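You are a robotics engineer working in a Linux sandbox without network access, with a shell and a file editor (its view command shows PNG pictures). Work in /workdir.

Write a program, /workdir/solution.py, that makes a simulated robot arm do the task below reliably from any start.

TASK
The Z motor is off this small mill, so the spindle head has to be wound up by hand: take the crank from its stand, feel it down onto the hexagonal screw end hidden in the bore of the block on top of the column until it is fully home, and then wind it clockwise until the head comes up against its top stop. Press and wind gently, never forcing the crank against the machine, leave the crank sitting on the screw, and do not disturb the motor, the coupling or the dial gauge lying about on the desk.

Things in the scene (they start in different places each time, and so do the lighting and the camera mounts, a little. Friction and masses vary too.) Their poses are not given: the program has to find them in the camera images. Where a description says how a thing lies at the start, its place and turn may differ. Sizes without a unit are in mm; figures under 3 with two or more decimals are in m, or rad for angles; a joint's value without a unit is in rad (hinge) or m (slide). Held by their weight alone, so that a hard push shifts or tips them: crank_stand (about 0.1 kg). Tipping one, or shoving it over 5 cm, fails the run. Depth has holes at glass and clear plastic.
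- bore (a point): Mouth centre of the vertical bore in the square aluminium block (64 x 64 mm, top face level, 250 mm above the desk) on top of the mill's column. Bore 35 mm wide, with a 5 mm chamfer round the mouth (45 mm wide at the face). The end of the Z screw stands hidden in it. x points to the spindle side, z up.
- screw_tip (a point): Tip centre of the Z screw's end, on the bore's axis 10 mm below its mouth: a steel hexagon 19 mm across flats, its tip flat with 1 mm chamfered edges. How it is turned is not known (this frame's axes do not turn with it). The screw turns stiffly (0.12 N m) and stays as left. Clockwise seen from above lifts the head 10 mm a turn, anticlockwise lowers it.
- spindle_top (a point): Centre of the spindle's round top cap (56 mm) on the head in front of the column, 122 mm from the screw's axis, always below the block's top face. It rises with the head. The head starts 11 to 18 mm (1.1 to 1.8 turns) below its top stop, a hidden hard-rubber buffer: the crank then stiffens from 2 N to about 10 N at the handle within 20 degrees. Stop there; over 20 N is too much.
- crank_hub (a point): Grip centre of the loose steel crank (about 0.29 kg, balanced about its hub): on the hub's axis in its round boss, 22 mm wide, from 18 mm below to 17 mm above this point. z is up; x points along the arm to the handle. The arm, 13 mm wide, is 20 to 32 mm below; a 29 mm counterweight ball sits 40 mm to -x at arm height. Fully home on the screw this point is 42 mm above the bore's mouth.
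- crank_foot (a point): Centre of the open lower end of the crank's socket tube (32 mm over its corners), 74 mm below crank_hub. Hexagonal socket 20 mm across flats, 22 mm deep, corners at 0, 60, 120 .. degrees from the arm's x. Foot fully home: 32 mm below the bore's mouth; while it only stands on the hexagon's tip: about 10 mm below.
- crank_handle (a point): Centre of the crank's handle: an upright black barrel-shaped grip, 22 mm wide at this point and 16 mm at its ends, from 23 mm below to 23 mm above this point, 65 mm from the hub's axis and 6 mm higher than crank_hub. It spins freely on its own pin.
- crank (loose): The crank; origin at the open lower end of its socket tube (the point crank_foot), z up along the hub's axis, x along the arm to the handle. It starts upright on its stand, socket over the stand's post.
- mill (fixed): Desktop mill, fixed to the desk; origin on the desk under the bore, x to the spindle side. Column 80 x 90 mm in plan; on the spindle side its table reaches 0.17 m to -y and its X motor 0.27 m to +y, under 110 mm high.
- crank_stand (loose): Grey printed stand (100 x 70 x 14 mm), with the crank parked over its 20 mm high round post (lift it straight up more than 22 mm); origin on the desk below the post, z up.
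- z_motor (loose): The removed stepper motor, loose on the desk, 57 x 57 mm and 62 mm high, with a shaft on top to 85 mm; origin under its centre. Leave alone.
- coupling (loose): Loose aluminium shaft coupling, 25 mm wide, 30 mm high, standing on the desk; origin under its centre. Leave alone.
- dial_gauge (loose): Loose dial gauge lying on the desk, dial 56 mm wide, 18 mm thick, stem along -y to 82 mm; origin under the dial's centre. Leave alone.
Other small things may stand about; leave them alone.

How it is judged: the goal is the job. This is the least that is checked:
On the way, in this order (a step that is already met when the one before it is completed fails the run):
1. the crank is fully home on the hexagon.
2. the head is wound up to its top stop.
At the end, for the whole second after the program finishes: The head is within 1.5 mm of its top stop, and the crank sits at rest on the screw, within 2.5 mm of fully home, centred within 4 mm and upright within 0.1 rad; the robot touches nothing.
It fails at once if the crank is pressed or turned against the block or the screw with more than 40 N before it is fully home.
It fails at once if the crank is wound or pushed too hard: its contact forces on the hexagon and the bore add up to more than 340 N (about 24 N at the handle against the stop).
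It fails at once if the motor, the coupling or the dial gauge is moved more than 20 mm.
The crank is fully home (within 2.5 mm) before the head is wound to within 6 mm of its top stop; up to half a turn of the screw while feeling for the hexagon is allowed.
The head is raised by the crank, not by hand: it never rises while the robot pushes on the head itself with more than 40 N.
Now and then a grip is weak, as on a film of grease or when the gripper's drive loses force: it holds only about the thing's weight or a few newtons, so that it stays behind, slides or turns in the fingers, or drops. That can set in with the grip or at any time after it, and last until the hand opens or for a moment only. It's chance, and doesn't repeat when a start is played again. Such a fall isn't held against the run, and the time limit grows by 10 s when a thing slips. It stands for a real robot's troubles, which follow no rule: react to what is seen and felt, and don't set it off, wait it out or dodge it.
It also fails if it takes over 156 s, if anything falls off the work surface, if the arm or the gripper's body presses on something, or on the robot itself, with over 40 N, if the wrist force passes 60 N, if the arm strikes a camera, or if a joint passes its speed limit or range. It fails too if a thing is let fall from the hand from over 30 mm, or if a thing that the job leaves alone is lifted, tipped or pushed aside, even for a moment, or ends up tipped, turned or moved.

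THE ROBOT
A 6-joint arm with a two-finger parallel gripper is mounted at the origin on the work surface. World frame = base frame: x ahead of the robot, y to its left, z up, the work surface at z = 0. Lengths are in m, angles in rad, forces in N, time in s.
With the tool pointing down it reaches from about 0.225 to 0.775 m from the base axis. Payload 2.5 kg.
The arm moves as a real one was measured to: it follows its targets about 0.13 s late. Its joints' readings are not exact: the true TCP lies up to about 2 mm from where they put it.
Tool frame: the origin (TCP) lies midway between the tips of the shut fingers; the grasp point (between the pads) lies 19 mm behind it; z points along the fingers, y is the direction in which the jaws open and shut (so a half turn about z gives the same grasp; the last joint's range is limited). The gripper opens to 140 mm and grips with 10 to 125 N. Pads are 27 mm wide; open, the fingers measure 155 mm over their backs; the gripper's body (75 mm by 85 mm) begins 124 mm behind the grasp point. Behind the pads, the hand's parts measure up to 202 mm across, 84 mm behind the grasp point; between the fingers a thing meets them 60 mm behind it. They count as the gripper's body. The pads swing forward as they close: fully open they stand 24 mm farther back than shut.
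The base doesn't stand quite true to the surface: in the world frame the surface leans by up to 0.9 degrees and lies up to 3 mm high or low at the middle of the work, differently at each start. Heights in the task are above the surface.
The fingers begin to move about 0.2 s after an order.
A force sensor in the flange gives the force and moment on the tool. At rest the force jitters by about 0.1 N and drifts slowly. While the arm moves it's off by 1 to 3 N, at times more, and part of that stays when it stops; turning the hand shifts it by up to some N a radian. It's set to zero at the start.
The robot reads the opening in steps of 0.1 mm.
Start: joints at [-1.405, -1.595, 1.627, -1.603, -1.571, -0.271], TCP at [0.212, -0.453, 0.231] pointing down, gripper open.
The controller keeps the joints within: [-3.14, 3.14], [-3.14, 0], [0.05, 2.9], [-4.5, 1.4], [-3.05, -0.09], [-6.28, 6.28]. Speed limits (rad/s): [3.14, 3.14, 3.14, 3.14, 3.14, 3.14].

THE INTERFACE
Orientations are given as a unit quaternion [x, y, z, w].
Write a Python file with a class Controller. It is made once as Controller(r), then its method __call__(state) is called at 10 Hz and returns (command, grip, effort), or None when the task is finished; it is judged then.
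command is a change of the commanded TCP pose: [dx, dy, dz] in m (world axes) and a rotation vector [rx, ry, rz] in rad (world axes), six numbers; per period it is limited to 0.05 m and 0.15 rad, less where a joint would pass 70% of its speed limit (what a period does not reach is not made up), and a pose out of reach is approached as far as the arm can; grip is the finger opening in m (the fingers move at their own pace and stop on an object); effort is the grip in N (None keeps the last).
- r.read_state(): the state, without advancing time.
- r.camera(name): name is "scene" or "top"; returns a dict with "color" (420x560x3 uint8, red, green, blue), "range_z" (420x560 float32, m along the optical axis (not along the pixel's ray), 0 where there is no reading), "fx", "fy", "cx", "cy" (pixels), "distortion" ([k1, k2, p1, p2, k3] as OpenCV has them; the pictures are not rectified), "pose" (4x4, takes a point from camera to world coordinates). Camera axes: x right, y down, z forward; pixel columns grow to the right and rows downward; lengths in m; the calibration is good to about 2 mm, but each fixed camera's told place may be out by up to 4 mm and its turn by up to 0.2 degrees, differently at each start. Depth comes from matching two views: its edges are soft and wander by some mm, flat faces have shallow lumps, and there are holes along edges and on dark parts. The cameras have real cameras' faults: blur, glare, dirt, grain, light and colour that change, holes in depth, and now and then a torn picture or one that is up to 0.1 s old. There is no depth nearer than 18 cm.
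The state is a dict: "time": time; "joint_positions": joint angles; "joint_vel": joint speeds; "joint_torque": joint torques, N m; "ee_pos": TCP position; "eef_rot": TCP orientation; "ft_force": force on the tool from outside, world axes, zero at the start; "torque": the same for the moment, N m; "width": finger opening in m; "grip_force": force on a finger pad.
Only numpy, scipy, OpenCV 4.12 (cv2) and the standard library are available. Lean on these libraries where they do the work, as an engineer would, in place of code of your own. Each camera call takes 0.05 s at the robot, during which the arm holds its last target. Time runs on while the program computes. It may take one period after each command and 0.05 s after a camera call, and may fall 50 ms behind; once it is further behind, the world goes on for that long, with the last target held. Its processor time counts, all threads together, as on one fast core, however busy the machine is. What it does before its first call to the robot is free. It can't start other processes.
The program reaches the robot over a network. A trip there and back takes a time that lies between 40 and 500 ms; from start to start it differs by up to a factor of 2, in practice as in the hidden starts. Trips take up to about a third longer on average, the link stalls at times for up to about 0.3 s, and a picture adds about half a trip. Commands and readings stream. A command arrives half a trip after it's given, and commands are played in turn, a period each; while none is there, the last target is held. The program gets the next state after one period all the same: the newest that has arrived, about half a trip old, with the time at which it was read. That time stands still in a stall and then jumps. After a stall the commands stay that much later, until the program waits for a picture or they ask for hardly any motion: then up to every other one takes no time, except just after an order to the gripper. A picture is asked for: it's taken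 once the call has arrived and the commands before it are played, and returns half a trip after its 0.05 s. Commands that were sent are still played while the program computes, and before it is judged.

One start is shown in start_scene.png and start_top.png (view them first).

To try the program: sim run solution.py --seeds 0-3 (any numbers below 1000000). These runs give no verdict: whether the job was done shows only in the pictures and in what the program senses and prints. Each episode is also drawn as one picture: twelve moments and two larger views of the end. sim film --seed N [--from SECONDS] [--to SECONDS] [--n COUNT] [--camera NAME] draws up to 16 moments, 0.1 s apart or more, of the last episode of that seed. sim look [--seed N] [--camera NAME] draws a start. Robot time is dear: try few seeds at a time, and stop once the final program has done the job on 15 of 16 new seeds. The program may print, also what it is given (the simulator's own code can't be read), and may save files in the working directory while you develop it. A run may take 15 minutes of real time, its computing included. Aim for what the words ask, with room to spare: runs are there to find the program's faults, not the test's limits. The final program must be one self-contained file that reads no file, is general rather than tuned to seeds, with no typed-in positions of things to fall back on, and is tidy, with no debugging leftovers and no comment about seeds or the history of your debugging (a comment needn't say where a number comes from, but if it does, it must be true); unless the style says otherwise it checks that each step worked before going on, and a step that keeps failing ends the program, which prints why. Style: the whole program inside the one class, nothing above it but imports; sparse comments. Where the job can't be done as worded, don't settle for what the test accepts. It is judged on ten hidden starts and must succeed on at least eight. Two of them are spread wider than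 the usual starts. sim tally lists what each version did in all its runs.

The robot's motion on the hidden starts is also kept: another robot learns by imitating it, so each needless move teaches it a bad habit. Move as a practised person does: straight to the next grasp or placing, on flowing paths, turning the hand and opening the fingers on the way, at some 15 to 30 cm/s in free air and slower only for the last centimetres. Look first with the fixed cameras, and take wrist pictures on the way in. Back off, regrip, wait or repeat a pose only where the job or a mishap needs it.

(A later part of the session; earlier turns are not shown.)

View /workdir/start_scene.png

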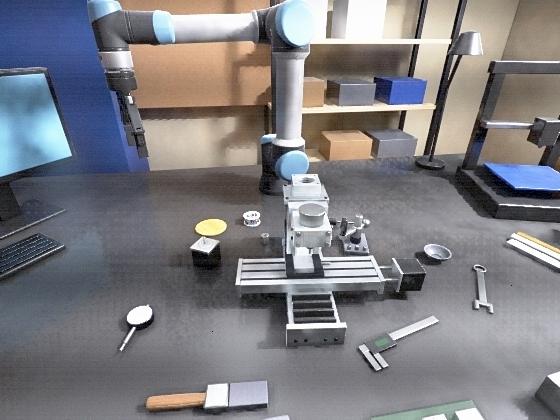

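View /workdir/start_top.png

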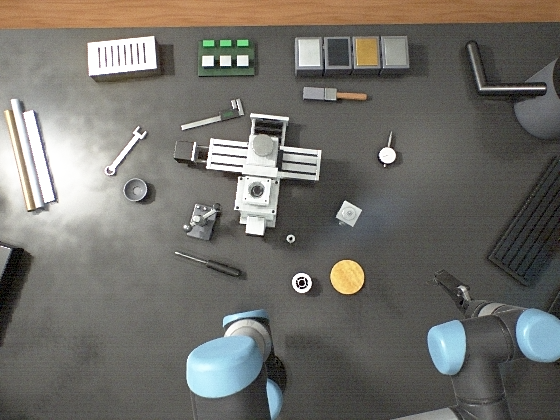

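```bash
cd /workdir; cat > pn.py <<'E'
import pickle,sys,glob,numpy as np
np.set_printoptions(precision=2,suppress=True,linewidth=200,sign=' ',floatmode='fixed')
L=pickle.load(open(sorted(glob.glob('logs/l_*_%s.pkl'%sys.argv[1]))[-1],'rb'))
st=int(sys.argv[2]);tags=sys.argv[3:]
for i,s in enumerate(L):
    if i%st==0 and (not tags or s['tag'] in tags):
        print(i,'%.1f'%s['time'],s['tag'],s['note'],'F%s'%s['ft_force'].round(1),'Mz%.2f w%.1f'%(s['torque'][2],s['width']*1e3))
E
python3 pn.py 4759 2 seat shift wind leave
```

```bash
cd /workdir; python3 pn.py 4760 2 seat shift wind leave
```

View /workdir/pics/film_10_0.png

```text
86 10.8 seat sunk -19.3 depth -17.3 turned 0 f [-0.1  0.1  0.3] ax [0. 0.] F[ 3.40 -4.40 -3.00] Mz0.01 w18.6
88 10.9 seat sunk -10.8 depth -15.3 turned 0 f [-0.1  0.  -0.7] ax [0. 0.] F[ 4.20 -4.40 -4.00] Mz0.00 w18.6
90 11.1 seat sunk -6.1 depth -13.3 turned 0 f [-0.1 -0.  -0.9] ax [0. 0.] F[ 3.30 -4.40 -4.20] Mz0.01 w18.6
92 11.3 seat sunk -15.3 depth -13.3 turned 0 f [-0.2  0.1  0.1] ax [0. 0.] F[ 3.50 -3.90 -3.20] Mz0.01 w18.6
94 11.6 seat sunk -14.6 depth -12.6 turned 0 f [-0.1  0.1 -0.4] ax [0. 0.] F[ 4.10 -3.60 -3.70] Mz0.01 w18.6
96 11.7 seat sunk -13.1 depth -11.1 turned 0 f [-0.1  0.  -0.4] ax [0. 0.] F[ 3.90 -4.20 -3.70] Mz0.01 w18.6
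98 11.9 seat sunk -12.9 depth -10.9 turned 0 f [-0.1  0.  -0.2] ax [0. 0.] F[ 4.60 -3.70 -3.50] Mz0.02 w18.6
100 12.1 seat sunk -11.9 depth -9.9 turned 0 f [-0.1  0.  -0.5] ax [0. 0.] F[ 4.50 -4.00 -3.80] Mz0.02 w18.6
102 12.3 seat sunk -10.8 depth -8.8 turned 0 f [-0.1  0.  -0.1] ax [0. 0.] F[ 3.90 -3.80 -3.40] Mz0.01 w18.6
104 12.5 seat sunk -10.5 depth -8.5 turned 0 f [-0.1  0.  -0.1] ax [0. 0.] F[ 4.00 -3.80 -3.40] Mz0.01 w18.6
106 12.8 seat sunk -9.5 depth -7.5 turned 0 f [-0.1  0.1  0.3] ax [0. 0.] F[ 3.70 -3.90 -3.00] Mz0.02 w18.6
108 12.9 seat sunk -8.5 depth -6.5 turned 0 f [-0.1  0.  -0. ] ax [0. 0.] F[ 4.20 -4.00 -3.30] Mz0.01 w18.6
110 13.1 seat sunk -8.1 depth -6.1 turned 0 f [-0.1  0.   0.2] ax [0. 0.] F[ 4.30 -4.10 -3.00] Mz0.01 w18.6
112 13.3 seat sunk -7.1 depth -5.1 turned 0 f [-0.2  0.   0.3] ax [0. 0.] F[ 4.10 -4.30 -3.00] Mz0.01 w18.6
114 13.5 seat sunk -6.2 depth -4.2 turned 0 f [-0.2  0.  -0.2] ax [0. 0.] F[ 3.70 -3.60 -3.50] Mz0.02 w18.6
116 13.8 seat sunk -5.6 depth -3.6 turned 0 f [-0.1  0.   0.1] ax [0. 0.] F[ 3.60 -4.10 -3.20] Mz0.01 w18.6
118 13.9 seat sunk -4.8 depth -2.8 turned 0 f [-0.2  0.   0.4] ax [0. 0.] F[ 3.80 -4.20 -2.80] Mz0.01 w18.6
120 14.2 seat sunk -3.8 depth -1.8 turned 0 f [-0.2  0.1  0.1] ax [0. 0.] F[ 3.90 -3.70 -3.20] Mz0.01 w18.6
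122 14.3 seat sunk -3.3 depth -1.3 turned 0 f [-0.2  0.   0.3] ax [0. 0.] F[ 3.50 -3.70 -2.90] Mz0.01 w18.6
124 14.6 seat sunk -2.4 depth -0.4 turned 0 f [-0.2  0.   0.2] ax [0. 0.] F[ 3.70 -4.00 -3.10] Mz0.01 w18.6
126 14.8 seat sunk -1.5 depth 0.5 turned 0 f [-0.2  0.   0.4] ax [0. 0.] F[ 3.60 -4.30 -2.90] Mz0.00 w18.6
128 14.9 seat sunk -0.9 depth 1.1 turned 0 f [-0.9  0.2  0.1] ax [-0.1  0. ] F[ 3.20 -4.00 -3.20] Mz0.01 w18.6
130 15.1 seat sunk -0.1 depth 1.9 turned 0 f [-1.1  0.2  0.7] ax [-0.2  0.1] F[ 2.80 -3.80 -2.60] Mz0.02 w18.6
132 15.3 seat sunk 0.8 depth 2.8 turned 0 f [-1.1  0.2  0.8] ax [-0.4  0.1] F[ 3.00 -4.40 -2.50] Mz0.02 w18.6
134 15.5 seat sunk 1.3 depth 3.3 turned 0 f [-1.   0.1  0.3] ax [-0.6  0.1] F[ 2.80 -4.30 -3.00] Mz0.01 w18.6
136 15.7 seat sunk 2.2 depth 4.2 turned 0 f [-0.6  0.1  0.3] ax [-0.6  0.1] F[ 4.10 -4.10 -2.90] Mz0.02 w18.6
138 15.9 seat sunk 3.1 depth 5.1 turned 0 f [-0.3  0.1 -0. ] ax [-0.7  0.1] F[ 4.00 -3.50 -3.30] Mz0.02 w18.6
140 16.1 seat sunk 3.6 depth 5.6 turned 0 f [-0.1  0.  -0.4] ax [-0.7  0.1] F[ 4.30 -3.70 -3.60] Mz0.00 w18.6
142 16.3 seat sunk 4.6 depth 6.6 turned 0 f [-0.2 -0.  -0.1] ax [-0.7  0.1] F[ 4.00 -4.10 -3.30] Mz0.00 w18.6
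144 16.5 seat sunk 5.4 depth 7.4 turned 0 f [-0.1  0.  -0.1] ax [-0.7  0.1] F[ 3.90 -3.90 -3.40] Mz0.02 w18.6
146 16.8 seat sunk 6.0 depth 8.0 turned 0 f [-0.2  0.1 -0.1] ax [-0.7  0.1] F[ 3.70 -3.40 -3.40] Mz0.01 w18.6
148 16.9 seat sunk 6.7 depth 8.7 turned 0 f [-0.1  0.1 -0.2] ax [-0.7  0.1] F[ 4.40 -4.00 -3.50] Mz0.01 w18.6
150 17.1 seat sunk 7.7 depth 9.7 turned 0 f [-0.1  0.   0.1] ax [-0.7  0.1] F[ 3.70 -4.20 -3.20] Mz0.00 w18.6
152 17.4 seat sunk 8.1 depth 9.0 turned 0 f [-0.6  0.4  2.9] ax [-0.7  0.1] F[ 3.90 -3.90 -0.40] Mz0.01 w18.6
154 17.5 seat sunk 8.5 depth 9.1 turned 0 f [-1.1  0.7  7.1] ax [-0.7  0.2] F[ 3.40 -3.90  3.80] Mz0.01 w18.6
156 17.8 seat sunk 8.8 depth 9.3 turned 0 f [-1.9  1.4 12.4] ax [-0.8  0.3] F[ 2.40 -3.20  9.10] Mz0.01 w18.6
158 17.9 seat sunk 8.7 depth 9.3 turned 2 f [-1.4  0.9  8.3] ax [-0.9  0.3] F[ 2.90 -3.30  5.10] Mz0.01 w18.6
160 18.1 seat sunk 8.6 depth 9.3 turned 6 f [-1.1  0.8  8.9] ax [-1.   0.4] F[ 3.50 -3.70  5.70] Mz0.01 w18.6
162 18.3 seat sunk 8.7 depth 9.3 turned 10 f [-0.9  0.7  9.8] ax [-1.1  0.4] F[ 3.40 -4.10  6.50] Mz0.00 w18.6
164 18.6 seat sunk 8.7 depth 9.3 turned 14 f [-0.4 -0.5  9.6] ax [-1.1  0.4] F[ 3.80 -4.70  6.40] Mz0.03 w18.6
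166 18.7 seat sunk 8.7 depth 9.3 turned 18 f [-0.6 -1.4  8.6] ax [-1.1  0.3] F[ 3.70 -5.60  5.30] Mz0.05 w18.6
168 18.9 seat sunk 8.8 depth 9.5 turned 22 f [-0.9 -1.8  7.4] ax [-1.2  0.2] F[ 4.00 -6.50  4.10] Mz0.06 w18.6
170 19.1 seat sunk 9.0 depth 9.7 turned 26 f [-2.  -1.6  6.7] ax [-1.3  0.1] F[ 2.60 -7.10  3.40] Mz0.07 w18.6
172 19.4 seat sunk 9.5 depth 11.0 turned 26 f [-2.3  0.3  0.3] ax [-1.5  0.1] F[ 1.50 -6.00 -2.90] Mz0.04 w18.6
174 19.5 seat sunk 9.8 depth 11.8 turned 26 f [-1.9  0.5  0.7] ax [-1.6  0.1] F[ 2.80 -5.80 -2.60] Mz0.04 w18.6
176 19.7 seat sunk 10.0 depth 12.0 turned 26 f [-1.4  0.4  0.8] ax [-1.7  0.2] F[ 2.60 -5.70 -2.50] Mz0.04 w18.6
178 19.9 seat sunk 11.2 depth 13.2 turned 26 f [-1.   0.6  0.9] ax [-1.8  0.2] F[ 3.00 -6.00 -2.30] Mz0.04 w18.6
180 20.1 seat sunk 12.0 depth 14.0 turned 26 f [-0.7  0.5  0.7] ax [-1.8  0.2] F[ 3.80 -5.80 -2.60] Mz0.03 w18.6
182 20.3 seat sunk 12.4 depth 14.4 turned 26 f [-0.5  0.3  0.6] ax [-1.8  0.2] F[ 3.90 -6.00 -2.60] Mz0.02 w18.6
184 20.5 seat sunk 13.4 depth 15.4 turned 26 f [-0.4  0.2  0.6] ax [-1.9  0.2] F[ 4.10 -6.10 -2.70] Mz0.03 w18.6
186 20.8 seat sunk 14.3 depth 17.0 turned 26 f [-0.3  0.3  0.3] ax [-1.9  0.2] F[ 4.30 -6.00 -3.00] Mz0.03 w18.6
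188 21.0 seat sunk 14.7 depth 17.7 turned 26 f [-0.3  0.3  0.3] ax [-1.9  0.3] F[ 4.30 -6.00 -2.90] Mz0.03 w18.6
190 21.1 seat sunk 15.7 depth 18.7 turned 26 f [-0.3  0.2  0.3] ax [-1.9  0.3] F[ 4.20 -5.70 -3.00] Mz0.03 w18.6
192 21.3 seat sunk 16.9 depth 19.9 turned 26 f [-0.3  0.3 -0.2] ax [-1.9  0.3] F[ 3.60 -5.30 -3.50] Mz0.02 w18.6
194 21.5 seat sunk 18.0 depth 21.0 turned 26 f [-0.3  0.3  0.3] ax [-1.9  0.3] F[ 3.80 -5.20 -3.00] Mz0.03 w18.6
196 21.7 seat sunk 19.0 depth 22.0 turned 26 f [-0.2  0.3  0.1] ax [-1.9  0.3] F[ 3.90 -5.70 -3.10] Mz0.03 w18.6
198 21.9 seat sunk 20.1 depth 23.1 turned 26 f [-0.2  0.3  0.7] ax [-1.9  0.3] F[ 4.00 -5.50 -2.50] Mz0.03 w18.6
200 22.1 seat sunk 21.3 depth 24.3 turned 26 f [-0.2  0.3  0.1] ax [-1.9  0.3] F[ 3.60 -5.60 -3.20] Mz0.03 w18.6
202 22.4 seat sunk 22.3 depth 25.3 turned 26 f [-0.2  0.3  0.6] ax [-1.9  0.3] F[ 3.80 -5.30 -2.70] Mz0.03 w18.6
204 22.6 seat sunk 23.3 depth 26.3 turned 26 f [-0.1  0.2 -0.2] ax [-1.9  0.3] F[ 4.00 -5.90 -3.50] Mz0.03 w18.6
206 22.8 seat sunk 24.2 depth 27.2 turned 26 f [-0.1  0.3  0. ] ax [-1.9  0.3] F[ 4.30 -5.80 -3.30] Mz0.03 w18.6
208 22.9 seat sunk 25.6 depth 28.6 turned 26 f [-0.1  0.3  0.4] ax [-1.9  0.3] F[ 4.10 -5.50 -2.80] Mz0.03 w18.6
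210 23.1 seat sunk 26.5 depth 29.5 turned 26 f [-0.1  0.2  0.9] ax [-1.9  0.3] F[ 3.90 -6.30 -2.40] Mz0.02 w18.6
212 23.4 seat sunk 27.7 depth 30.7 turned 26 f [-0.1  0.3  0.4] ax [-1.9  0.3] F[ 4.20 -5.70 -2.90] Mz0.02 w18.6
214 23.6 seat sunk 29.1 depth 31.1 turned 26 f [-0.   0.3  0.8] ax [-1.9  0.3] F[ 4.30 -5.80 -2.50] Mz0.02 w18.6
216 23.7 seat sunk 29.8 depth 31.8 turned 26 f [-0.   0.3  1.2] ax [-1.9  0.3] F[ 3.80 -6.30 -2.10] Mz0.02 w18.6
218 23.9 seat sunk 30.0 depth 30.6 turned 26 f [-1.3  1.2  8.2] ax [-2.   0.4] F[ 3.20 -5.50  4.90] Mz0.03 w18.6
220 24.1 shift  F[ 2.40 -5.20  8.90] Mz0.03 w18.6
222 24.4 shift  F[ 2.30 -5.20  8.90] Mz0.03 w18.6
224 24.6 shift  F[ 3.50 -5.90  6.30] Mz0.02 w18.6
226 24.8 shift  F[ 3.30 -6.00  6.10] Mz0.03 w18.6
228 24.9 shift  F[ 3.70 -6.80 -0.30] Mz0.03 w52.0
230 25.1 shift  F[ 2.70 -7.30 -0.30] Mz0.03 w52.0
232 25.4 shift  F[ 2.70 -6.70 -0.10] Mz0.03 w52.0
234 25.6 shift  F[ 4.20 -7.00 -0.30] Mz0.03 w52.0
236 25.8 shift  F[ 3.60 -6.40  0.80] Mz0.03 w52.0
238 26.0 shift  F[ 3.40 -6.70  0.20] Mz0.02 w29.7
240 26.1 wind wound 26 lag 1 rate 0.050 drag -0.1 rad 0.5 c [0. 0.] F[ 3.90 -6.20  1.00] Mz0.02 w18.6
242 26.4 wind wound 26 lag 9 rate 0.100 drag -0.1 rad 0.5 c [0. 0.] F[ 4.30 -6.20  1.30] Mz0.02 w18.6
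244 26.6 wind wound 26 lag 21 rate 0.150 drag 0.3 rad 0.3 c [0. 0.] F[ 4.00 -6.10  0.60] Mz0.03 w18.6
246 26.7 wind wound 30 lag 37 rate 0.200 drag 0.5 rad 0.2 c [0. 0.] F[ 3.60 -6.00  0.30] Mz0.03 w18.6
248 26.9 wind wound 37 lag 52 rate 0.200 drag 3.1 rad 1.1 c [0. 0.] F[ 4.40 -3.40  1.10] Mz0.04 w18.6
250 27.1 wind wound 52 lag 60 rate 0.200 drag 3.8 rad 2.1 c [0.1 0. ] F[ 6.40 -3.20  1.80] Mz0.03 w18.6
252 27.3 wind wound 71 lag 64 rate 0.200 drag 2.6 rad 2.5 c [ 0.3 -0. ] F[ 7.20 -5.30  1.60] Mz0.01 w18.6
254 27.5 wind wound 91 lag 67 rate 0.200 drag 3.6 rad 3.2 c [ 0.5 -0.2] F[ 8.90 -5.50  2.80] Mz0.01 w18.6
256 27.7 wind wound 116 lag 65 rate 0.200 drag 3.6 rad 3.6 c [ 0.6 -0.4] F[ 7.70 -8.30  1.80] Mz0.00 w18.6
258 27.9 wind wound 140 lag 64 rate 0.200 drag 3.6 rad 4.2 c [ 0.6 -0.6] F[  6.90 -10.90   1.30] Mz-0.02 w18.6
260 28.1 wind wound 158 lag 69 rate 0.200 drag 3.8 rad 4.8 c [ 0.5 -1. ] F[  5.50 -11.20   0.80] Mz0.00 w18.6
262 28.3 wind wound 185 lag 65 rate 0.200 drag 4.1 rad 5.7 c [ 0.3 -1.3] F[  2.60 -11.30   1.90] Mz0.02 w18.6
264 28.4 wind wound 193 lag 79 rate 0.200 drag 4.1 rad 6.6 c [-0.1 -1.6] F[  0.00 -12.40   3.60] Mz0.01 w18.6
266 28.7 wind wound 230 lag 65 rate 0.181 drag 4.1 rad 10.6 c [-0.5 -1.7] F[-5.80 -9.40  6.10] Mz0.05 w18.6
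268 28.9 wind wound 251 lag 64 rate 0.160 drag 4.1 rad 10.8 c [-1.  -1.6] F[-5.40 -6.30  8.00] Mz0.08 w18.6
270 29.1 wind wound 273 lag 60 rate 0.140 drag 3.9 rad 13.1 c [-1.3 -1.3] F[-5.60 -2.40  7.10] Mz0.11 w18.6
272 29.3 wind wound 290 lag 58 rate 0.119 drag 3.8 rad 13.4 c [-1.6 -0.9] F[-5.20  1.00  7.00] Mz0.11 w18.6
274 29.6 wind wound 316 lag 46 rate 0.098 drag 3.9 rad 12.2 c [-1.7 -0.4] F[-0.20  4.00  4.20] Mz0.08 w18.6
276 29.7 wind wound 330 lag 42 rate 0.077 drag 3.8 rad 11.1 c [-1.6  0.1] F[ 2.50  3.10  3.60] Mz0.08 w18.6
278 29.9 wind wound 348 lag 32 rate 0.055 drag 3.9 rad 9.5 c [-1.4  0.5] F[ 5.00  2.20  3.30] Mz0.07 w18.6
280 30.1 wind wound 360 lag 25 rate 0.032 drag 3.9 rad 8.6 c [-1.2  0.9] F[ 5.50  1.00  4.40] Mz0.05 w18.6
282 30.4 wind wound 372 lag 17 rate 0.005 drag 3.8 rad 7.3 c [-0.8  1.2] F[ 7.40 -0.30  2.60] Mz0.04 w18.6
284 30.6 wind wound 380 lag 11 rate 0.055 drag 3.8 rad 5.8 c [-0.4  1.4] F[ 6.50 -2.30  3.40] Mz0.04 w18.6
286 30.7 wind wound 385 lag 12 rate 0.047 drag 3.8 rad 4.4 c [-0.1  1.6] F[ 5.30 -1.70  3.10] Mz0.03 w18.6
288 30.9 wind wound 388 lag 14 rate 0.034 drag 3.7 rad 2.5 c [0.1 1.7] F[ 4.40 -3.10  3.40] Mz0.03 w18.6
290 31.1 wind wound 390 lag 15 rate 0.019 drag 3.9 rad 0.9 c [0.1 1.7] F[ 3.50 -3.50  1.70] Mz0.04 w18.6
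292 31.4 wind wound 397 lag 12 rate 0.052 drag 3.6 rad -0.2 c [0.1 1.7] F[ 3.30 -3.70  1.80] Mz0.05 w18.6
294 31.5 wind wound 402 lag 13 rate 0.047 drag 3.7 rad -0.7 c [0.1 1.7] F[ 3.30 -3.40  2.20] Mz0.04 w18.6
296 31.7 wind wound 405 lag 14 rate 0.030 drag 3.7 rad -0.9 c [0.1 1.7] F[ 3.40 -3.20  2.30] Mz0.04 w18.6
298 31.8 wind wound 406 lag 16 rate 0.010 drag 3.8 rad -0.9 c [0.1 1.7] F[ 3.60 -3.20  2.20] Mz0.04 w18.6
300 32.1 wind wound 414 lag 11 rate 0.060 drag 3.7 rad 0.2 c [0.1 1.7] F[ 4.40 -3.50  2.70] Mz0.04 w18.6
302 32.4 wind wound 419 lag 13 rate 0.046 drag 3.7 rad 0.8 c [0.1 1.7] F[ 4.60 -3.40  2.10] Mz0.03 w18.6
304 32.5 wind wound 421 lag 15 rate 0.029 drag 3.6 rad 1.1 c [0.1 1.7] F[ 5.70 -3.90  2.00] Mz0.03 w18.6
306 32.8 wind wound 425 lag 14 rate 0.027 drag 3.8 rad 1.9 c [0.2 1.6] F[ 6.80 -3.80  3.70] Mz0.02 w18.6
308 32.9 wind wound 430 lag 13 rate 0.047 drag 3.6 rad 2.6 c [0.3 1.6] F[ 6.80 -5.20  3.10] Mz0.01 w18.6
310 33.1 wind wound 436 lag 13 rate 0.048 drag 3.6 rad 2.9 c [0.5 1.5] F[ 8.30 -4.50  2.90] Mz0.02 w18.6
312 33.3 wind wound 438 lag 15 rate 0.026 drag 3.7 rad 3.0 c [0.7 1.4] F[ 8.50 -4.90  3.00] Mz0.02 w18.6
314 33.5 wind wound 442 lag 14 rate 0.032 drag 3.7 rad 3.1 c [0.9 1.3] F[ 7.50 -4.90  3.10] Mz0.01 w18.6
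316 33.8 wind wound 448 lag 13 rate 0.046 drag 3.6 rad 3.0 c [1.  1.2] F[ 8.30 -5.80  2.40] Mz0.01 w18.6
318 33.9 wind wound 453 lag 14 rate 0.043 drag 3.5 rad 2.6 c [1.2 1.1] F[ 7.40 -6.30  3.00] Mz0.01 w18.6
320 34.1 wind wound 456 lag 14 rate 0.036 drag 3.5 rad 2.2 c [1.3 1. ] F[ 8.10 -5.70  2.90] Mz0.01 w18.6
322 34.3 wind wound 460 lag 14 rate 0.035 drag 3.6 rad 2.1 c [1.4 0.9] F[ 7.80 -5.80  2.00] Mz0.01 w18.6
324 34.5 wind wound 465 lag 14 rate 0.044 drag 3.5 rad 1.9 c [1.4 0.8] F[ 6.80 -6.00  2.70] Mz0.00 w18.6
326 34.7 wind wound 469 lag 15 rate 0.032 drag 3.5 rad 1.8 c [1.5 0.7] F[ 7.20 -6.00  2.70] Mz0.01 w18.6
328 34.9 wind wound 474 lag 15 rate 0.035 drag 3.5 rad 1.8 c [1.5 0.6] F[ 7.60 -6.20  1.70] Mz0.02 w18.6
330 35.1 wind wound 478 lag 15 rate 0.028 drag 3.6 rad 1.9 c [1.6 0.5] F[ 8.20 -7.00  2.20] Mz0.01 w18.6
332 35.4 wind wound 484 lag 13 rate 0.048 drag 3.4 rad 2.1 c [1.6 0.4] F[ 7.20 -7.40  1.90] Mz0.01 w18.6
334 35.5 wind wound 487 lag 15 rate 0.034 drag 3.5 rad 2.2 c [1.6 0.2] F[ 7.20 -7.80  1.50] Mz0.01 w18.6
336 35.8 wind wound 492 lag 14 rate 0.041 drag 3.4 rad 2.6 c [1.7 0.1] F[ 7.60 -7.90  1.70] Mz-0.00 w18.6
338 35.9 wind wound 496 lag 14 rate 0.035 drag 3.5 rad 2.6 c [ 1.7 -0.1] F[ 6.70 -8.40  1.90] Mz0.00 w18.6
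340 36.1 wind wound 502 lag 14 rate 0.040 drag 3.5 rad 2.6 c [ 1.7 -0.3] F[ 6.60 -8.20  1.20] Mz0.00 w18.6
342 36.3 wind wound 506 lag 14 rate 0.038 drag 3.6 rad 2.7 c [ 1.7 -0.4] F[ 6.60 -9.00  1.00] Mz0.00 w18.6
344 36.5 wind wound 510 lag 14 rate 0.037 drag 3.6 rad 2.7 c [ 1.6 -0.6] F[ 7.50 -9.10  1.30] Mz-0.00 w18.6
346 36.8 wind wound 515 lag 13 rate 0.043 drag 3.6 rad 2.5 c [ 1.6 -0.8] F[ 6.10 -9.00  0.90] Mz-0.00 w18.6
348 36.9 wind wound 519 lag 14 rate 0.039 drag 3.6 rad 2.3 c [ 1.5 -0.9] F[ 6.60 -7.90  0.40] Mz0.01 w18.6
350 37.1 wind wound 523 lag 14 rate 0.036 drag 3.6 rad 2.3 c [ 1.5 -1. ] F[ 6.10 -9.60  1.10] Mz0.01 w18.6
352 37.4 wind wound 528 lag 13 rate 0.040 drag 3.7 rad 2.1 c [ 1.4 -1.1] F[ 5.90 -9.40  1.10] Mz0.01 w18.6
354 37.5 wind wound 533 lag 13 rate 0.042 drag 3.7 rad 1.8 c [ 1.4 -1.2] F[ 6.10 -9.70  0.50] Mz0.00 w18.6
356 37.7 wind wound 537 lag 13 rate 0.041 drag 3.7 rad 1.7 c [ 1.3 -1.3] F[ 5.20 -9.50  1.50] Mz0.01 w18.6
358 37.9 wind wound 541 lag 13 rate 0.039 drag 3.7 rad 1.6 c [ 1.3 -1.4] F[ 5.40 -9.20  1.50] Mz0.01 w18.6
360 38.1 wind wound 545 lag 13 rate 0.034 drag 3.9 rad 1.7 c [ 1.2 -1.5] F[ 5.10 -9.80  0.90] Mz0.01 w18.6
362 38.3 wind wound 549 lag 14 rate 0.034 drag 3.8 rad 1.8 c [ 1.1 -1.5] F[ 5.40 -9.10  1.20] Mz0.01 w18.6
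364 38.5 wind wound 553 lag 11 rate 0.000 drag 12.8 rad 0.7 c [ 1.1 -1.6] F[  9.40 -14.30  -0.90] Mz-0.05 w18.6
366 38.8 leave  F[ 14.40 -19.60  -2.90] Mz-0.10 w18.6
368 38.9 leave  F[ 16.20 -24.00  -1.90] Mz-0.14 w18.6
370 39.1 leave  F[ 17.00 -25.40  -2.00] Mz-0.16 w18.6
372 39.3 leave  F[ 16.90 -25.50  -2.00] Mz-0.16 w18.6
374 39.5 leave  F[ 4.00 -6.80  0.10] Mz0.02 w65.9
376 39.8 leave  F[ 3.90 -7.00 -0.90] Mz0.03 w70.0
378 40.0 leave  F[ 3.30 -6.00 -0.60] Mz0.02 w70.0
380 40.1 leave  F[ 3.60 -6.30 -0.40] Mz0.03 w70.0
```

```text
88 12.0 seat sunk -22.9 depth -20.9 turned 0 f [-0.1  0.1  0.4] ax [0. 0.] F[ 2.00  3.50 -3.00] Mz0.07 w18.8
90 12.2 seat sunk -19.2 depth -18.9 turned 0 f [-0.1  0.1  0.1] ax [0. 0.] F[ 1.70  3.90 -3.30] Mz0.07 w18.8
92 12.4 seat sunk -8.5 depth -16.9 turned 0 f [-0.2  0.  -0.1] ax [0. 0.] F[ 1.90  3.20 -3.50] Mz0.06 w18.8
94 12.6 seat sunk -10.2 depth -14.9 turned 0 f [-0.2  0.  -1.2] ax [0. 0.] F[ 1.90  4.90 -4.60] Mz0.07 w18.8
96 12.8 seat sunk -19.9 depth -17.9 turned 0 f [-0.2  0.1  0.4] ax [0. 0.] F[ 1.00  3.90 -3.00] Mz0.06 w18.8
98 13.0 seat sunk -18.6 depth -16.6 turned 0 f [-0.2 -0.   0.2] ax [0. 0.] F[ 1.80  3.50 -3.20] Mz0.07 w18.8
100 13.2 seat sunk -16.7 depth -14.8 turned 0 f [-0.2  0.   0.4] ax [0. 0.] F[ 1.30  3.70 -3.00] Mz0.07 w18.8
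102 13.4 seat sunk -15.2 depth -13.2 turned 0 f [-0.2  0.   0.2] ax [0. 0.] F[ 1.50  3.90 -3.20] Mz0.07 w18.8
104 13.6 seat sunk -17.1 depth -15.1 turned 0 f [-0.2  0.   0.5] ax [0. 0.] F[ 1.20  3.60 -2.90] Mz0.07 w18.8
106 13.7 seat sunk -16.8 depth -14.8 turned 0 f [-0.2  0.  -0.1] ax [0. 0.] F[ 1.60  3.80 -3.50] Mz0.07 w18.8
108 14.0 seat sunk -14.4 depth -12.8 turned 0 f [-0.2  0.   0.2] ax [0. 0.] F[ 2.00  3.80 -3.20] Mz0.07 w18.8
110 14.2 seat sunk -13.2 depth -11.2 turned 0 f [-0.2  0.   0.2] ax [0. 0.] F[ 1.60  3.90 -3.20] Mz0.07 w18.8
112 14.4 seat sunk -14.6 depth -12.6 turned 0 f [-0.2  0.   0.3] ax [0. 0.] F[ 1.00  3.60 -3.10] Mz0.07 w18.8
114 14.6 seat sunk -14.5 depth -12.5 turned 0 f [-0.2  0.   0.1] ax [0. 0.] F[ 1.20  4.10 -3.30] Mz0.07 w18.8
116 14.7 seat sunk -13.2 depth -11.2 turned 0 f [-0.2  0.   0.5] ax [0. 0.] F[ 1.30  3.70 -3.00] Mz0.08 w18.8
118 15.0 seat sunk -11.2 depth -9.2 turned 0 f [-0.2  0.  -0. ] ax [0. 0.] F[ 1.30  3.90 -3.50] Mz0.07 w18.8
120 15.1 seat sunk -11.8 depth -9.8 turned 0 f [-0.2  0.   0.7] ax [0. 0.] F[ 1.10  3.40 -2.70] Mz0.06 w18.8
122 15.4 seat sunk -12.0 depth -10.0 turned 0 f [-0.2 -0.   0.4] ax [0. 0.] F[ 1.60  3.30 -3.00] Mz0.07 w18.8
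124 15.5 seat sunk -11.2 depth -9.2 turned 0 f [-0.2  0.   0.1] ax [0. 0.] F[ 1.30  3.70 -3.30] Mz0.06 w18.8
126 15.8 seat sunk -9.2 depth -7.2 turned 0 f [-0.2  0.  -0.2] ax [0. 0.] F[ 1.10  4.00 -3.60] Mz0.07 w18.8
128 16.0 seat sunk -9.5 depth -7.5 turned 0 f [-0.2  0.   0.2] ax [0. 0.] F[ 1.10  3.70 -3.30] Mz0.07 w18.8
130 16.2 seat sunk -9.7 depth -7.7 turned 0 f [-0.2 -0.   0.5] ax [0. 0.] F[ 1.00  3.70 -2.90] Mz0.06 w18.8
132 16.4 seat sunk -8.7 depth -6.7 turned 0 f [-0.2  0.   0.4] ax [0. 0.] F[ 1.20  3.50 -3.00] Mz0.06 w18.8
134 16.6 seat sunk -7.0 depth -5.1 turned 0 f [-0.2 -0.   0.3] ax [0. 0.] F[ 1.10  3.70 -3.10] Mz0.06 w18.8
136 16.8 seat sunk -7.2 depth -5.2 turned 0 f [-0.2 -0.   0.4] ax [0. 0.] F[ 0.90  3.60 -3.10] Mz0.05 w18.8
138 17.0 seat sunk -7.3 depth -5.3 turned 0 f [-0.2  0.   0.3] ax [0. 0.] F[ 1.10  3.60 -3.10] Mz0.06 w18.8
140 17.2 seat sunk -6.3 depth -4.3 turned 0 f [-0.2  0.   0.2] ax [0. 0.] F[ 1.10  4.30 -3.20] Mz0.07 w18.8
142 17.4 seat sunk -4.9 depth -2.9 turned 0 f [-0.2  0.  -0.2] ax [0. 0.] F[ 1.40  4.10 -3.60] Mz0.06 w18.8
144 17.6 seat sunk -4.8 depth -2.8 turned 0 f [-0.2  0.   0.3] ax [0. 0.] F[ 1.80  3.80 -3.10] Mz0.07 w18.8
146 17.8 seat sunk -4.9 depth -2.9 turned 0 f [-0.2  0.   0.7] ax [0. 0.] F[ 1.80  3.60 -2.80] Mz0.06 w18.8
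148 17.9 seat sunk -4.2 depth -2.2 turned 0 f [-0.2  0.   0.7] ax [0. 0.] F[ 1.50  3.90 -2.80] Mz0.07 w18.8
150 18.1 seat sunk -3.2 depth -1.2 turned 0 f [-0.2  0.   0.5] ax [0. 0.] F[ 1.80  3.80 -2.90] Mz0.07 w18.8
152 18.4 seat sunk -2.5 depth -0.5 turned 0 f [-0.2  0.   0.9] ax [0. 0.] F[ 1.50  3.30 -2.50] Mz0.06 w18.8
154 18.6 seat sunk -2.6 depth -0.6 turned 0 f [-0.2  0.   0.7] ax [0. 0.] F[ 1.50  3.30 -2.70] Mz0.07 w18.8
156 18.8 seat sunk -1.9 depth 0.1 turned 0 f [-0.2  0.   0.5] ax [0. 0.] F[ 1.10  3.50 -3.00] Mz0.06 w18.8
158 19.0 seat sunk -1.0 depth 1.0 turned 0 f [-0.1 -0.   0.4] ax [0. 0.] F[ 1.90  2.90 -3.00] Mz0.06 w18.8
160 19.1 seat sunk -0.3 depth 1.7 turned 0 f [-0.2 -0.   0.4] ax [0. 0.] F[ 1.80  3.10 -3.00] Mz0.06 w18.8
162 19.4 seat sunk -0.2 depth 1.8 turned 0 f [-0.2  0.   0.4] ax [0. 0.] F[ 1.60  2.70 -3.00] Mz0.07 w18.8
164 19.5 seat sunk 0.2 depth 2.2 turned 0 f [-0.2 -0.   0.2] ax [0. 0.] F[ 1.60  2.50 -3.20] Mz0.06 w18.8
166 19.8 seat sunk 1.3 depth 3.3 turned 0 f [-0.2  0.   0. ] ax [0. 0.] F[ 1.50  2.80 -3.40] Mz0.05 w18.8
168 19.9 seat sunk 2.0 depth 4.0 turned 0 f [-0.2 -0.   0.3] ax [0. 0.] F[ 1.30  3.20 -3.10] Mz0.06 w18.8
170 20.2 seat sunk 2.1 depth 4.1 turned 0 f [-0.2 -0.   0.4] ax [0. 0.] F[ 1.10  3.30 -3.00] Mz0.06 w18.8
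172 20.4 seat sunk 2.6 depth 4.6 turned 0 f [-0.2  0.   0.3] ax [0. 0.] F[ 1.30  2.90 -3.10] Mz0.05 w18.8
174 20.5 seat sunk 3.5 depth 5.5 turned 0 f [-0.2 -0.   0.5] ax [0. 0.] F[ 1.70  3.40 -2.90] Mz0.06 w18.8
176 20.8 seat sunk 4.2 depth 6.2 turned 0 f [-0.1  0.   0.8] ax [0. 0.] F[ 1.60  2.90 -2.60] Mz0.05 w18.8
178 21.0 seat sunk 4.4 depth 6.4 turned 0 f [-0.1  0.   0.6] ax [0. 0.] F[ 1.70  3.10 -2.80] Mz0.05 w18.8
180 21.2 seat sunk 5.0 depth 7.0 turned 0 f [-0.1 -0.   0.5] ax [0. 0.] F[ 1.70  3.10 -2.90] Mz0.05 w18.8
182 21.3 seat sunk 5.4 depth 7.4 turned 0 f [-0.1  0.   0.5] ax [0. 0.] F[ 1.50  3.20 -2.90] Mz0.06 w18.8
184 21.6 seat sunk 6.5 depth 8.5 turned 0 f [-0.2  0.   0.6] ax [0. 0.] F[ 1.40  3.10 -2.80] Mz0.07 w18.8
186 21.8 seat sunk 6.7 depth 8.7 turned 0 f [-0.1  0.   0.8] ax [0. 0.] F[ 1.60  3.50 -2.60] Mz0.07 w18.8
188 22.0 seat sunk 7.3 depth 9.3 turned 0 f [-0.2  0.   0.4] ax [0. 0.] F[ 1.30  3.50 -3.00] Mz0.06 w18.8
190 22.1 seat sunk 7.7 depth 9.7 turned 0 f [-0.2  0.   0.4] ax [0. 0.] F[ 1.60  3.70 -3.10] Mz0.05 w18.8
192 22.4 seat sunk 8.8 depth 10.8 turned 0 f [-0.1  0.   0.7] ax [0. 0.] F[ 1.70  3.50 -2.70] Mz0.07 w18.8
194 22.5 seat sunk 9.0 depth 11.0 turned 0 f [-0.2  0.   0.7] ax [0. 0.] F[ 1.40  3.70 -2.70] Mz0.06 w18.8
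196 22.8 seat sunk 9.6 depth 11.6 turned 0 f [-0.1  0.   0.9] ax [0. 0.] F[ 1.50  3.60 -2.50] Mz0.07 w18.8
198 23.0 seat sunk 10.2 depth 12.2 turned 0 f [-0.1 -0.   0.9] ax [0. 0.] F[ 1.70  3.80 -2.50] Mz0.06 w18.8
200 23.1 seat sunk 10.9 depth 12.9 turned 0 f [-0.1  0.   0.8] ax [0. 0.] F[ 1.40  3.90 -2.60] Mz0.07 w18.8
202 23.4 seat sunk 11.3 depth 13.3 turned 0 f [-0.2 -0.   1. ] ax [0. 0.] F[ 1.40  3.80 -2.40] Mz0.07 w18.8
204 23.6 seat sunk 11.9 depth 13.9 turned 0 f [-0.4  0.1  1.8] ax [-0.  0.] F[ 1.20  4.10 -1.70] Mz0.07 w18.8
206 23.8 seat sunk 12.4 depth 13.3 turned 0 f [-1.   0.2  3.4] ax [-0.1  0. ] F[ 1.20  4.20 -0.00] Mz0.08 w18.8
208 24.0 seat sunk 13.2 depth 14.5 turned 0 f [-1.8  0.   1.2] ax [-0.2  0. ] F[ 0.30  4.30 -2.20] Mz0.08 w18.8
210 24.2 seat sunk 13.7 depth 15.7 turned 0 f [-1.9 -0.   1.9] ax [-0.3  0. ] F[-0.00  3.70 -1.50] Mz0.09 w18.8
212 24.4 seat sunk 14.2 depth 16.8 turned 0 f [-2.  -0.1  1.1] ax [-0.4  0. ] F[-0.20  3.90 -2.30] Mz0.08 w18.8
214 24.6 seat sunk 14.0 depth 16.0 turned 0 f [-1.8 -0.1 -0.5] ax [-0.5  0. ] F[-0.10  3.60 -3.90] Mz0.07 w18.8
216 24.8 seat sunk 14.6 depth 17.6 turned 0 f [-1.8 -0.1  1.2] ax [-0.7  0. ] F[ 0.30  4.00 -2.20] Mz0.08 w18.8
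218 25.0 seat sunk 15.9 depth 18.9 turned 0 f [-1.7 -0.2  1.1] ax [-0.8 -0. ] F[ 0.50  3.70 -2.40] Mz0.08 w18.8
220 25.2 seat sunk 17.0 depth 20.0 turned 0 f [-1.4 -0.2  1.5] ax [-0.9 -0. ] F[ 0.70  3.70 -1.90] Mz0.08 w18.8
222 25.3 seat sunk 17.0 depth 20.0 turned 0 f [-1.2 -0.2 -0.2] ax [-1. -0.] F[ 0.80  3.80 -3.70] Mz0.07 w18.8
224 25.6 seat sunk 18.0 depth 21.0 turned 0 f [-1.  -0.2  1.5] ax [-1. -0.] F[ 0.80  3.80 -1.90] Mz0.08 w18.8
226 25.8 seat sunk 19.1 depth 22.1 turned 0 f [-0.8 -0.3  1.6] ax [-1.1 -0.1] F[ 1.30  3.90 -1.80] Mz0.09 w18.8
228 26.0 seat sunk 20.1 depth 23.1 turned 0 f [-0.6 -0.3  1.6] ax [-1.1 -0.1] F[ 1.40  3.70 -1.80] Mz0.09 w18.8
230 26.1 seat sunk 20.3 depth 23.3 turned 0 f [-0.5 -0.3  1.5] ax [-1.1 -0.1] F[ 1.60  3.50 -1.90] Mz0.08 w18.8
232 26.4 seat sunk 21.0 depth 24.0 turned 0 f [-0.4 -0.3  1.8] ax [-1.1 -0.1] F[ 1.70  3.50 -1.60] Mz0.08 w18.8
234 26.6 seat sunk 22.2 depth 25.2 turned 0 f [-0.4 -0.4  2. ] ax [-1.2 -0.1] F[ 1.70  3.20 -1.40] Mz0.08 w18.8
236 26.8 seat sunk 23.2 depth 24.1 turned 0 f [-0.2 -0.4  2.7] ax [-1.2 -0.1] F[ 1.60  3.10 -0.70] Mz0.07 w18.8
238 27.0 seat sunk 23.4 depth 24.3 turned 0 f [-0.2 -0.4  2.5] ax [-1.2 -0.1] F[ 1.30  3.00 -0.90] Mz0.08 w18.8
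240 27.2 seat sunk 24.1 depth 25.0 turned 0 f [-0.2 -0.4  2.9] ax [-1.2 -0.1] F[ 1.70  2.90 -0.60] Mz0.08 w18.8
242 27.4 seat sunk 25.0 depth 26.6 turned 0 f [-0.  -0.4  1.3] ax [-1.2 -0.2] F[ 1.90  3.20 -2.10] Mz0.08 w18.8
244 27.6 seat sunk 24.6 depth 27.6 turned 0 f [ 0.4 -0.3 -1.6] ax [-1.2 -0.2] F[ 2.00  3.00 -5.00] Mz0.08 w18.8
246 27.8 seat sunk 24.7 depth 25.6 turned 0 f [-0.2 -0.3  2.6] ax [-1.2 -0.2] F[ 1.70  3.20 -0.80] Mz0.09 w18.8
248 28.0 seat sunk 25.5 depth 26.3 turned 0 f [-0.2 -0.3  2.8] ax [-1.2 -0.2] F[ 1.50  3.50 -0.60] Mz0.08 w18.8
250 28.2 seat sunk 27.3 depth 28.1 turned 0 f [-0.2 -0.4  3.5] ax [-1.2 -0.2] F[ 1.90  3.30  0.00] Mz0.10 w18.8
252 28.4 seat sunk 27.5 depth 28.4 turned 0 f [-0.3 -0.3  3.8] ax [-1.2 -0.2] F[ 1.90  3.30  0.40] Mz0.10 w18.8
254 28.6 seat sunk 26.6 depth 29.6 turned 0 f [ 0.4 -0.3 -2.7] ax [-1.2 -0.2] F[ 2.20  3.30 -6.10] Mz0.09 w18.8
256 28.8 seat sunk 26.7 depth 27.6 turned 0 f [-0.1 -0.3  2.8] ax [-1.2 -0.2] F[ 1.90  3.20 -0.70] Mz0.08 w18.8
258 28.9 seat sunk 27.9 depth 28.8 turned 0 f [-0.2 -0.3  3.4] ax [-1.2 -0.2] F[ 1.70  3.70 -0.10] Mz0.09 w18.8
260 29.2 seat sunk 28.6 depth 29.4 turned 0 f [-0.4 -0.3  4. ] ax [-1.2 -0.2] F[ 1.80  3.80  0.60] Mz0.11 w18.8
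262 29.4 seat sunk 29.4 depth 30.3 turned 0 f [-0.3 -0.3  4.4] ax [-1.2 -0.2] F[ 1.30  3.80  1.00] Mz0.10 w18.8
264 29.6 seat sunk 28.8 depth 30.8 turned 0 f [ 0.6 -0.3 -3.1] ax [-1.1 -0.2] F[ 2.20  3.30 -6.50] Mz0.11 w18.8
266 29.8 seat sunk 28.9 depth 29.8 turned 0 f [-0.2 -0.3  3.2] ax [-1.1 -0.2] F[ 1.10  3.60 -0.20] Mz0.09 w18.8
268 30.0 seat sunk 29.4 depth 30.2 turned 0 f [-0.3 -0.3  4.7] ax [-1.2 -0.2] F[ 1.70  3.60  1.30] Mz0.10 w18.8
270 30.2 seat sunk 30.3 depth 31.1 turned 0 f [-0.4 -0.3  4.8] ax [-1.2 -0.3] F[ 1.10  3.70  1.40] Mz0.10 w18.8
272 30.4 seat sunk 30.8 depth 31.6 turned 0 f [-0.3 -0.2  4.3] ax [-1.2 -0.3] F[ 1.40  3.60  0.80] Mz0.11 w18.8
274 30.5 seat sunk 30.6 depth 32.6 turned 0 f [ 0.5 -0.2 -2.7] ax [-1.2 -0.3] F[ 2.30  3.60 -6.10] Mz0.11 w18.8
276 30.8 seat sunk 30.7 depth 32.7 turned 0 f [ 0.3 -0.2  1. ] ax [-1.1 -0.3] F[ 1.90  4.10 -2.40] Mz0.11 w18.8
278 30.9 seat sunk 30.8 depth 31.6 turned 0 f [-0.3 -0.2  4.9] ax [-1.1 -0.3] F[ 1.40  3.60  1.50] Mz0.11 w18.8
280 31.2 seat sunk 31.7 depth 32.5 turned 0 f [-0.5 -0.2  5.2] ax [-1.2 -0.3] F[ 1.50  3.70  1.70] Mz0.11 w18.8
282 31.4 seat sunk 32.4 depth 33.2 turned 0 f [-0.5 -0.3  5.3] ax [-1.2 -0.3] F[ 1.30  3.10  1.90] Mz0.10 w18.8
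284 31.6 seat sunk 32.5 depth 33.2 turned 0 f [-0.5 -0.3  5.5] ax [-1.2 -0.3] F[ 1.10  3.10  2.10] Mz0.10 w18.8
286 31.8 seat sunk 32.3 depth 34.3 turned 0 f [ 0.4 -0.2  0.1] ax [-1.2 -0.3] F[ 1.80  3.20 -3.30] Mz0.11 w18.8
288 31.9 seat sunk 32.4 depth 33.3 turned 0 f [-0.2 -0.2  3.6] ax [-1.2 -0.3] F[ 1.30  3.10  0.20] Mz0.11 w18.8
290 32.2 seat sunk 32.9 depth 33.7 turned 0 f [-0.4 -0.2  5.7] ax [-1.2 -0.3] F[ 1.10  3.10  2.30] Mz0.11 w18.8
292 32.4 seat sunk 33.3 depth 34.0 turned 0 f [-0.5 -0.2  5.7] ax [-1.2 -0.3] F[ 1.20  3.90  2.30] Mz0.10 w18.8
294 32.6 seat sunk 33.5 depth 34.0 turned 0 f [-1.5 -0.3 12.2] ax [-1.3 -0.3] F[-0.30  3.50  8.80] Mz0.10 w18.8
296 32.8 shift  F[ 0.80  3.70  0.60] Mz0.11 w18.8
298 33.0 shift  F[ 0.80  3.70  3.20] Mz0.10 w18.8
300 33.2 shift  F[ 0.60  3.40  5.90] Mz0.10 w18.8
302 33.4 shift  F[ 0.40  3.30  5.80] Mz0.10 w18.8
304 33.6 shift  F[ 0.90  3.90  0.40] Mz0.06 w47.4
306 33.7 shift  F[ 0.60  3.90  0.20] Mz0.07 w52.0
308 34.0 shift  F[ 1.80  2.60 -0.50] Mz0.06 w52.0
310 34.2 shift  F[ 1.30  3.40 -0.40] Mz0.07 w52.0
312 34.4 shift  F[ 1.30  3.00  0.30] Mz0.07 w52.0
314 34.6 shift  F[ 1.30  3.50  0.30] Mz0.06 w48.0
316 34.7 wind wound -0 lag 0 rate 0.025 drag 0.0 rad 0.2 c [0. 0.] F[ 1.40  3.80  0.60] Mz0.06 w18.9
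318 35.0 wind wound -0 lag 4 rate 0.075 drag 0.0 rad 0.4 c [0. 0.] F[ 1.60  3.60  0.40] Mz0.06 w18.9
320 35.2 wind wound 0 lag 14 rate 0.125 drag 0.1 rad 0.4 c [0. 0.] F[ 1.50  3.60  0.50] Mz0.07 w18.9
322 35.4 wind wound -0 lag 30 rate 0.175 drag 0.1 rad 0.4 c [0. 0.] F[ 1.40  3.40  0.60] Mz0.06 w18.9
324 35.5 wind wound 1 lag 51 rate 0.200 drag 0.4 rad 0.2 c [0. 0.] F[ 1.90  4.00  0.50] Mz0.06 w18.9
326 35.8 wind wound 8 lag 66 rate 0.200 drag 3.9 rad 1.6 c [ 0.1 -0. ] F[ 3.40  6.90  2.00] Mz0.06 w18.9
328 36.0 wind wound 21 lag 76 rate 0.200 drag 3.9 rad 3.3 c [ 0.2 -0.1] F[ 5.30  5.80  3.30] Mz0.05 w18.9
330 36.1 wind wound 36 lag 84 rate 0.200 drag 4.0 rad 5.3 c [ 0.5 -0.2] F[ 7.40  3.70  4.10] Mz0.06 w18.9
332 36.3 wind wound 54 lag 90 rate 0.200 drag 3.8 rad 6.6 c [ 0.8 -0.6] F[ 7.60  0.70  3.80] Mz0.06 w18.9
334 36.6 wind wound 85 lag 81 rate 0.200 drag 3.7 rad 9.3 c [ 0.9 -1. ] F[ 5.30 -4.10  4.90] Mz0.07 w18.9
336 36.8 wind wound 108 lag 81 rate 0.200 drag 3.8 rad 11.0 c [ 0.8 -1.5] F[ 3.00 -5.80  4.30] Mz0.08 w18.9
338 37.0 wind wound 131 lag 81 rate 0.200 drag 3.9 rad 12.6 c [ 0.5 -1.9] F[-3.70 -6.40  7.00] Mz0.08 w18.9
340 37.2 wind wound 154 lag 81 rate 0.200 drag 3.9 rad 13.9 c [ 0.1 -2.2] F[-7.20 -3.90  8.00] Mz0.10 w18.9
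342 37.4 wind wound 174 lag 83 rate 0.200 drag 3.7 rad 13.4 c [-0.3 -2.2] F[-9.20 -0.00  7.80] Mz0.09 w18.9
344 37.5 wind wound 197 lag 84 rate 0.194 drag 3.5 rad 11.1 c [-0.8 -2.1] F[-7.90  3.40  5.40] Mz0.08 w18.9
346 37.8 wind wound 223 lag 79 rate 0.174 drag 3.5 rad 9.5 c [-1.2 -1.9] F[-5.80  6.80  3.20] Mz0.07 w18.9
348 37.9 wind wound 243 lag 79 rate 0.153 drag 3.5 rad 8.7 c [-1.5 -1.5] F[-5.70  8.80  3.60] Mz0.06 w18.9
350 38.2 wind wound 270 lag 69 rate 0.132 drag 3.8 rad 8.5 c [-1.5 -1. ] F[-1.10 10.50  1.00] Mz0.06 w18.9
352 38.4 wind wound 291 lag 63 rate 0.111 drag 3.9 rad 8.2 c [-1.4 -0.5] F[  0.90  10.00   3.30] Mz0.05 w18.9
354 38.6 wind wound 313 lag 52 rate 0.090 drag 4.1 rad 7.6 c [-1.1 -0.1] F[  4.10  10.40   2.30] Mz0.05 w18.9
356 38.8 wind wound 329 lag 47 rate 0.069 drag 4.0 rad 7.3 c [-0.7  0.1] F[ 5.30  9.00  4.80] Mz0.06 w18.9
358 38.9 wind wound 343 lag 40 rate 0.047 drag 4.0 rad 6.7 c [-0.3  0.3] F[ 5.90  8.90  3.80] Mz0.05 w18.9
360 39.2 wind wound 360 lag 27 rate 0.024 drag 4.0 rad 5.9 c [0.2 0.3] F[ 6.70  7.10  4.90] Mz0.05 w18.9
362 39.4 wind wound 371 lag 18 rate 0.000 drag 4.0 rad 4.9 c [0.5 0.3] F[ 6.10  6.50  4.00] Mz0.06 w18.9
364 39.6 wind wound 379 lag 11 rate 0.039 drag 3.9 rad 3.9 c [0.8 0.2] F[ 5.70  5.50  3.80] Mz0.05 w18.9
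366 39.8 wind wound 384 lag 11 rate 0.053 drag 3.8 rad 2.9 c [1.  0.1] F[ 5.10  5.50  3.80] Mz0.05 w18.9
368 40.0 wind wound 388 lag 13 rate 0.039 drag 3.8 rad 1.4 c [1.1 0.1] F[ 3.90  5.10  3.50] Mz0.06 w18.9
370 40.1 wind wound 389 lag 16 rate 0.009 drag 4.0 rad 0.3 c [1.1 0.1] F[ 3.30  6.20  3.00] Mz0.06 w18.9
372 40.4 wind wound 392 lag 14 rate 0.027 drag 3.9 rad -0.2 c [1.1 0.1] F[ 3.10  6.50  3.80] Mz0.06 w18.9
374 40.6 wind wound 398 lag 12 rate 0.051 drag 3.7 rad -0.6 c [1.1 0.1] F[ 3.90  5.70  2.00] Mz0.06 w18.9
376 40.8 wind wound 403 lag 13 rate 0.042 drag 3.6 rad -0.2 c [1.1 0.1] F[ 3.80  6.30  2.70] Mz0.06 w18.9
378 41.0 wind wound 405 lag 15 rate 0.022 drag 3.7 rad -0.0 c [1.1 0.1] F[ 4.30  5.50  3.40] Mz0.05 w18.9
380 41.1 wind wound 407 lag 16 rate 0.018 drag 3.8 rad 0.4 c [1.1 0.1] F[ 4.60  5.20  3.60] Mz0.06 w18.9
382 41.4 wind wound 413 lag 12 rate 0.049 drag 3.6 rad 1.2 c [1.1 0.1] F[ 4.50  4.30  4.30] Mz0.05 w18.9
384 41.6 wind wound 417 lag 13 rate 0.045 drag 3.5 rad 1.7 c [ 1.2 -0. ] F[ 5.20  3.90  3.80] Mz0.06 w18.9
386 41.8 wind wound 421 lag 14 rate 0.033 drag 3.6 rad 2.4 c [ 1.2 -0.1] F[ 5.30  3.20  4.00] Mz0.05 w18.9
388 42.0 wind wound 423 lag 16 rate 0.020 drag 3.6 rad 2.6 c [ 1.3 -0.3] F[ 5.50  2.80  3.90] Mz0.06 w18.9
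390 42.2 wind wound 427 lag 14 rate 0.038 drag 3.5 rad 3.1 c [ 1.4 -0.5] F[ 5.30  2.00  3.90] Mz0.06 w18.9
392 42.4 wind wound 433 lag 13 rate 0.047 drag 3.5 rad 3.5 c [ 1.5 -0.7] F[ 5.50  1.60  3.80] Mz0.07 w18.9
394 42.5 wind wound 436 lag 15 rate 0.037 drag 3.4 rad 3.6 c [ 1.5 -0.9] F[ 5.60  1.70  3.30] Mz0.07 w18.9
396 42.8 wind wound 440 lag 15 rate 0.029 drag 3.4 rad 3.2 c [ 1.6 -1.1] F[ 4.80  0.90  3.00] Mz0.05 w18.9
398 43.0 wind wound 442 lag 14 rate 0.000 drag 9.3 rad 2.1 c [ 1.6 -1.3] F[ 9.60  2.50  2.90] Mz0.05 w18.9
400 43.2 leave  F[ 15.70   4.80   2.10] Mz0.04 w18.9
402 43.4 leave  F[ 19.80   3.60   1.60] Mz0.02 w18.9
404 43.6 leave  F[ 23.70   3.50   0.10] Mz0.02 w18.9
406 43.8 leave  F[ 21.60   3.60   0.60] Mz0.01 w18.9
408 44.0 leave  F[ 10.90   5.50   3.60] Mz0.05 w21.3
410 44.2 leave  F[ 1.90  3.80  0.40] Mz0.07 w66.3
412 44.4 leave  F[ 0.60  4.60 -0.60] Mz0.07 w70.0
414 44.6 leave  F[ 1.70  3.50  0.20] Mz0.08 w70.0
```

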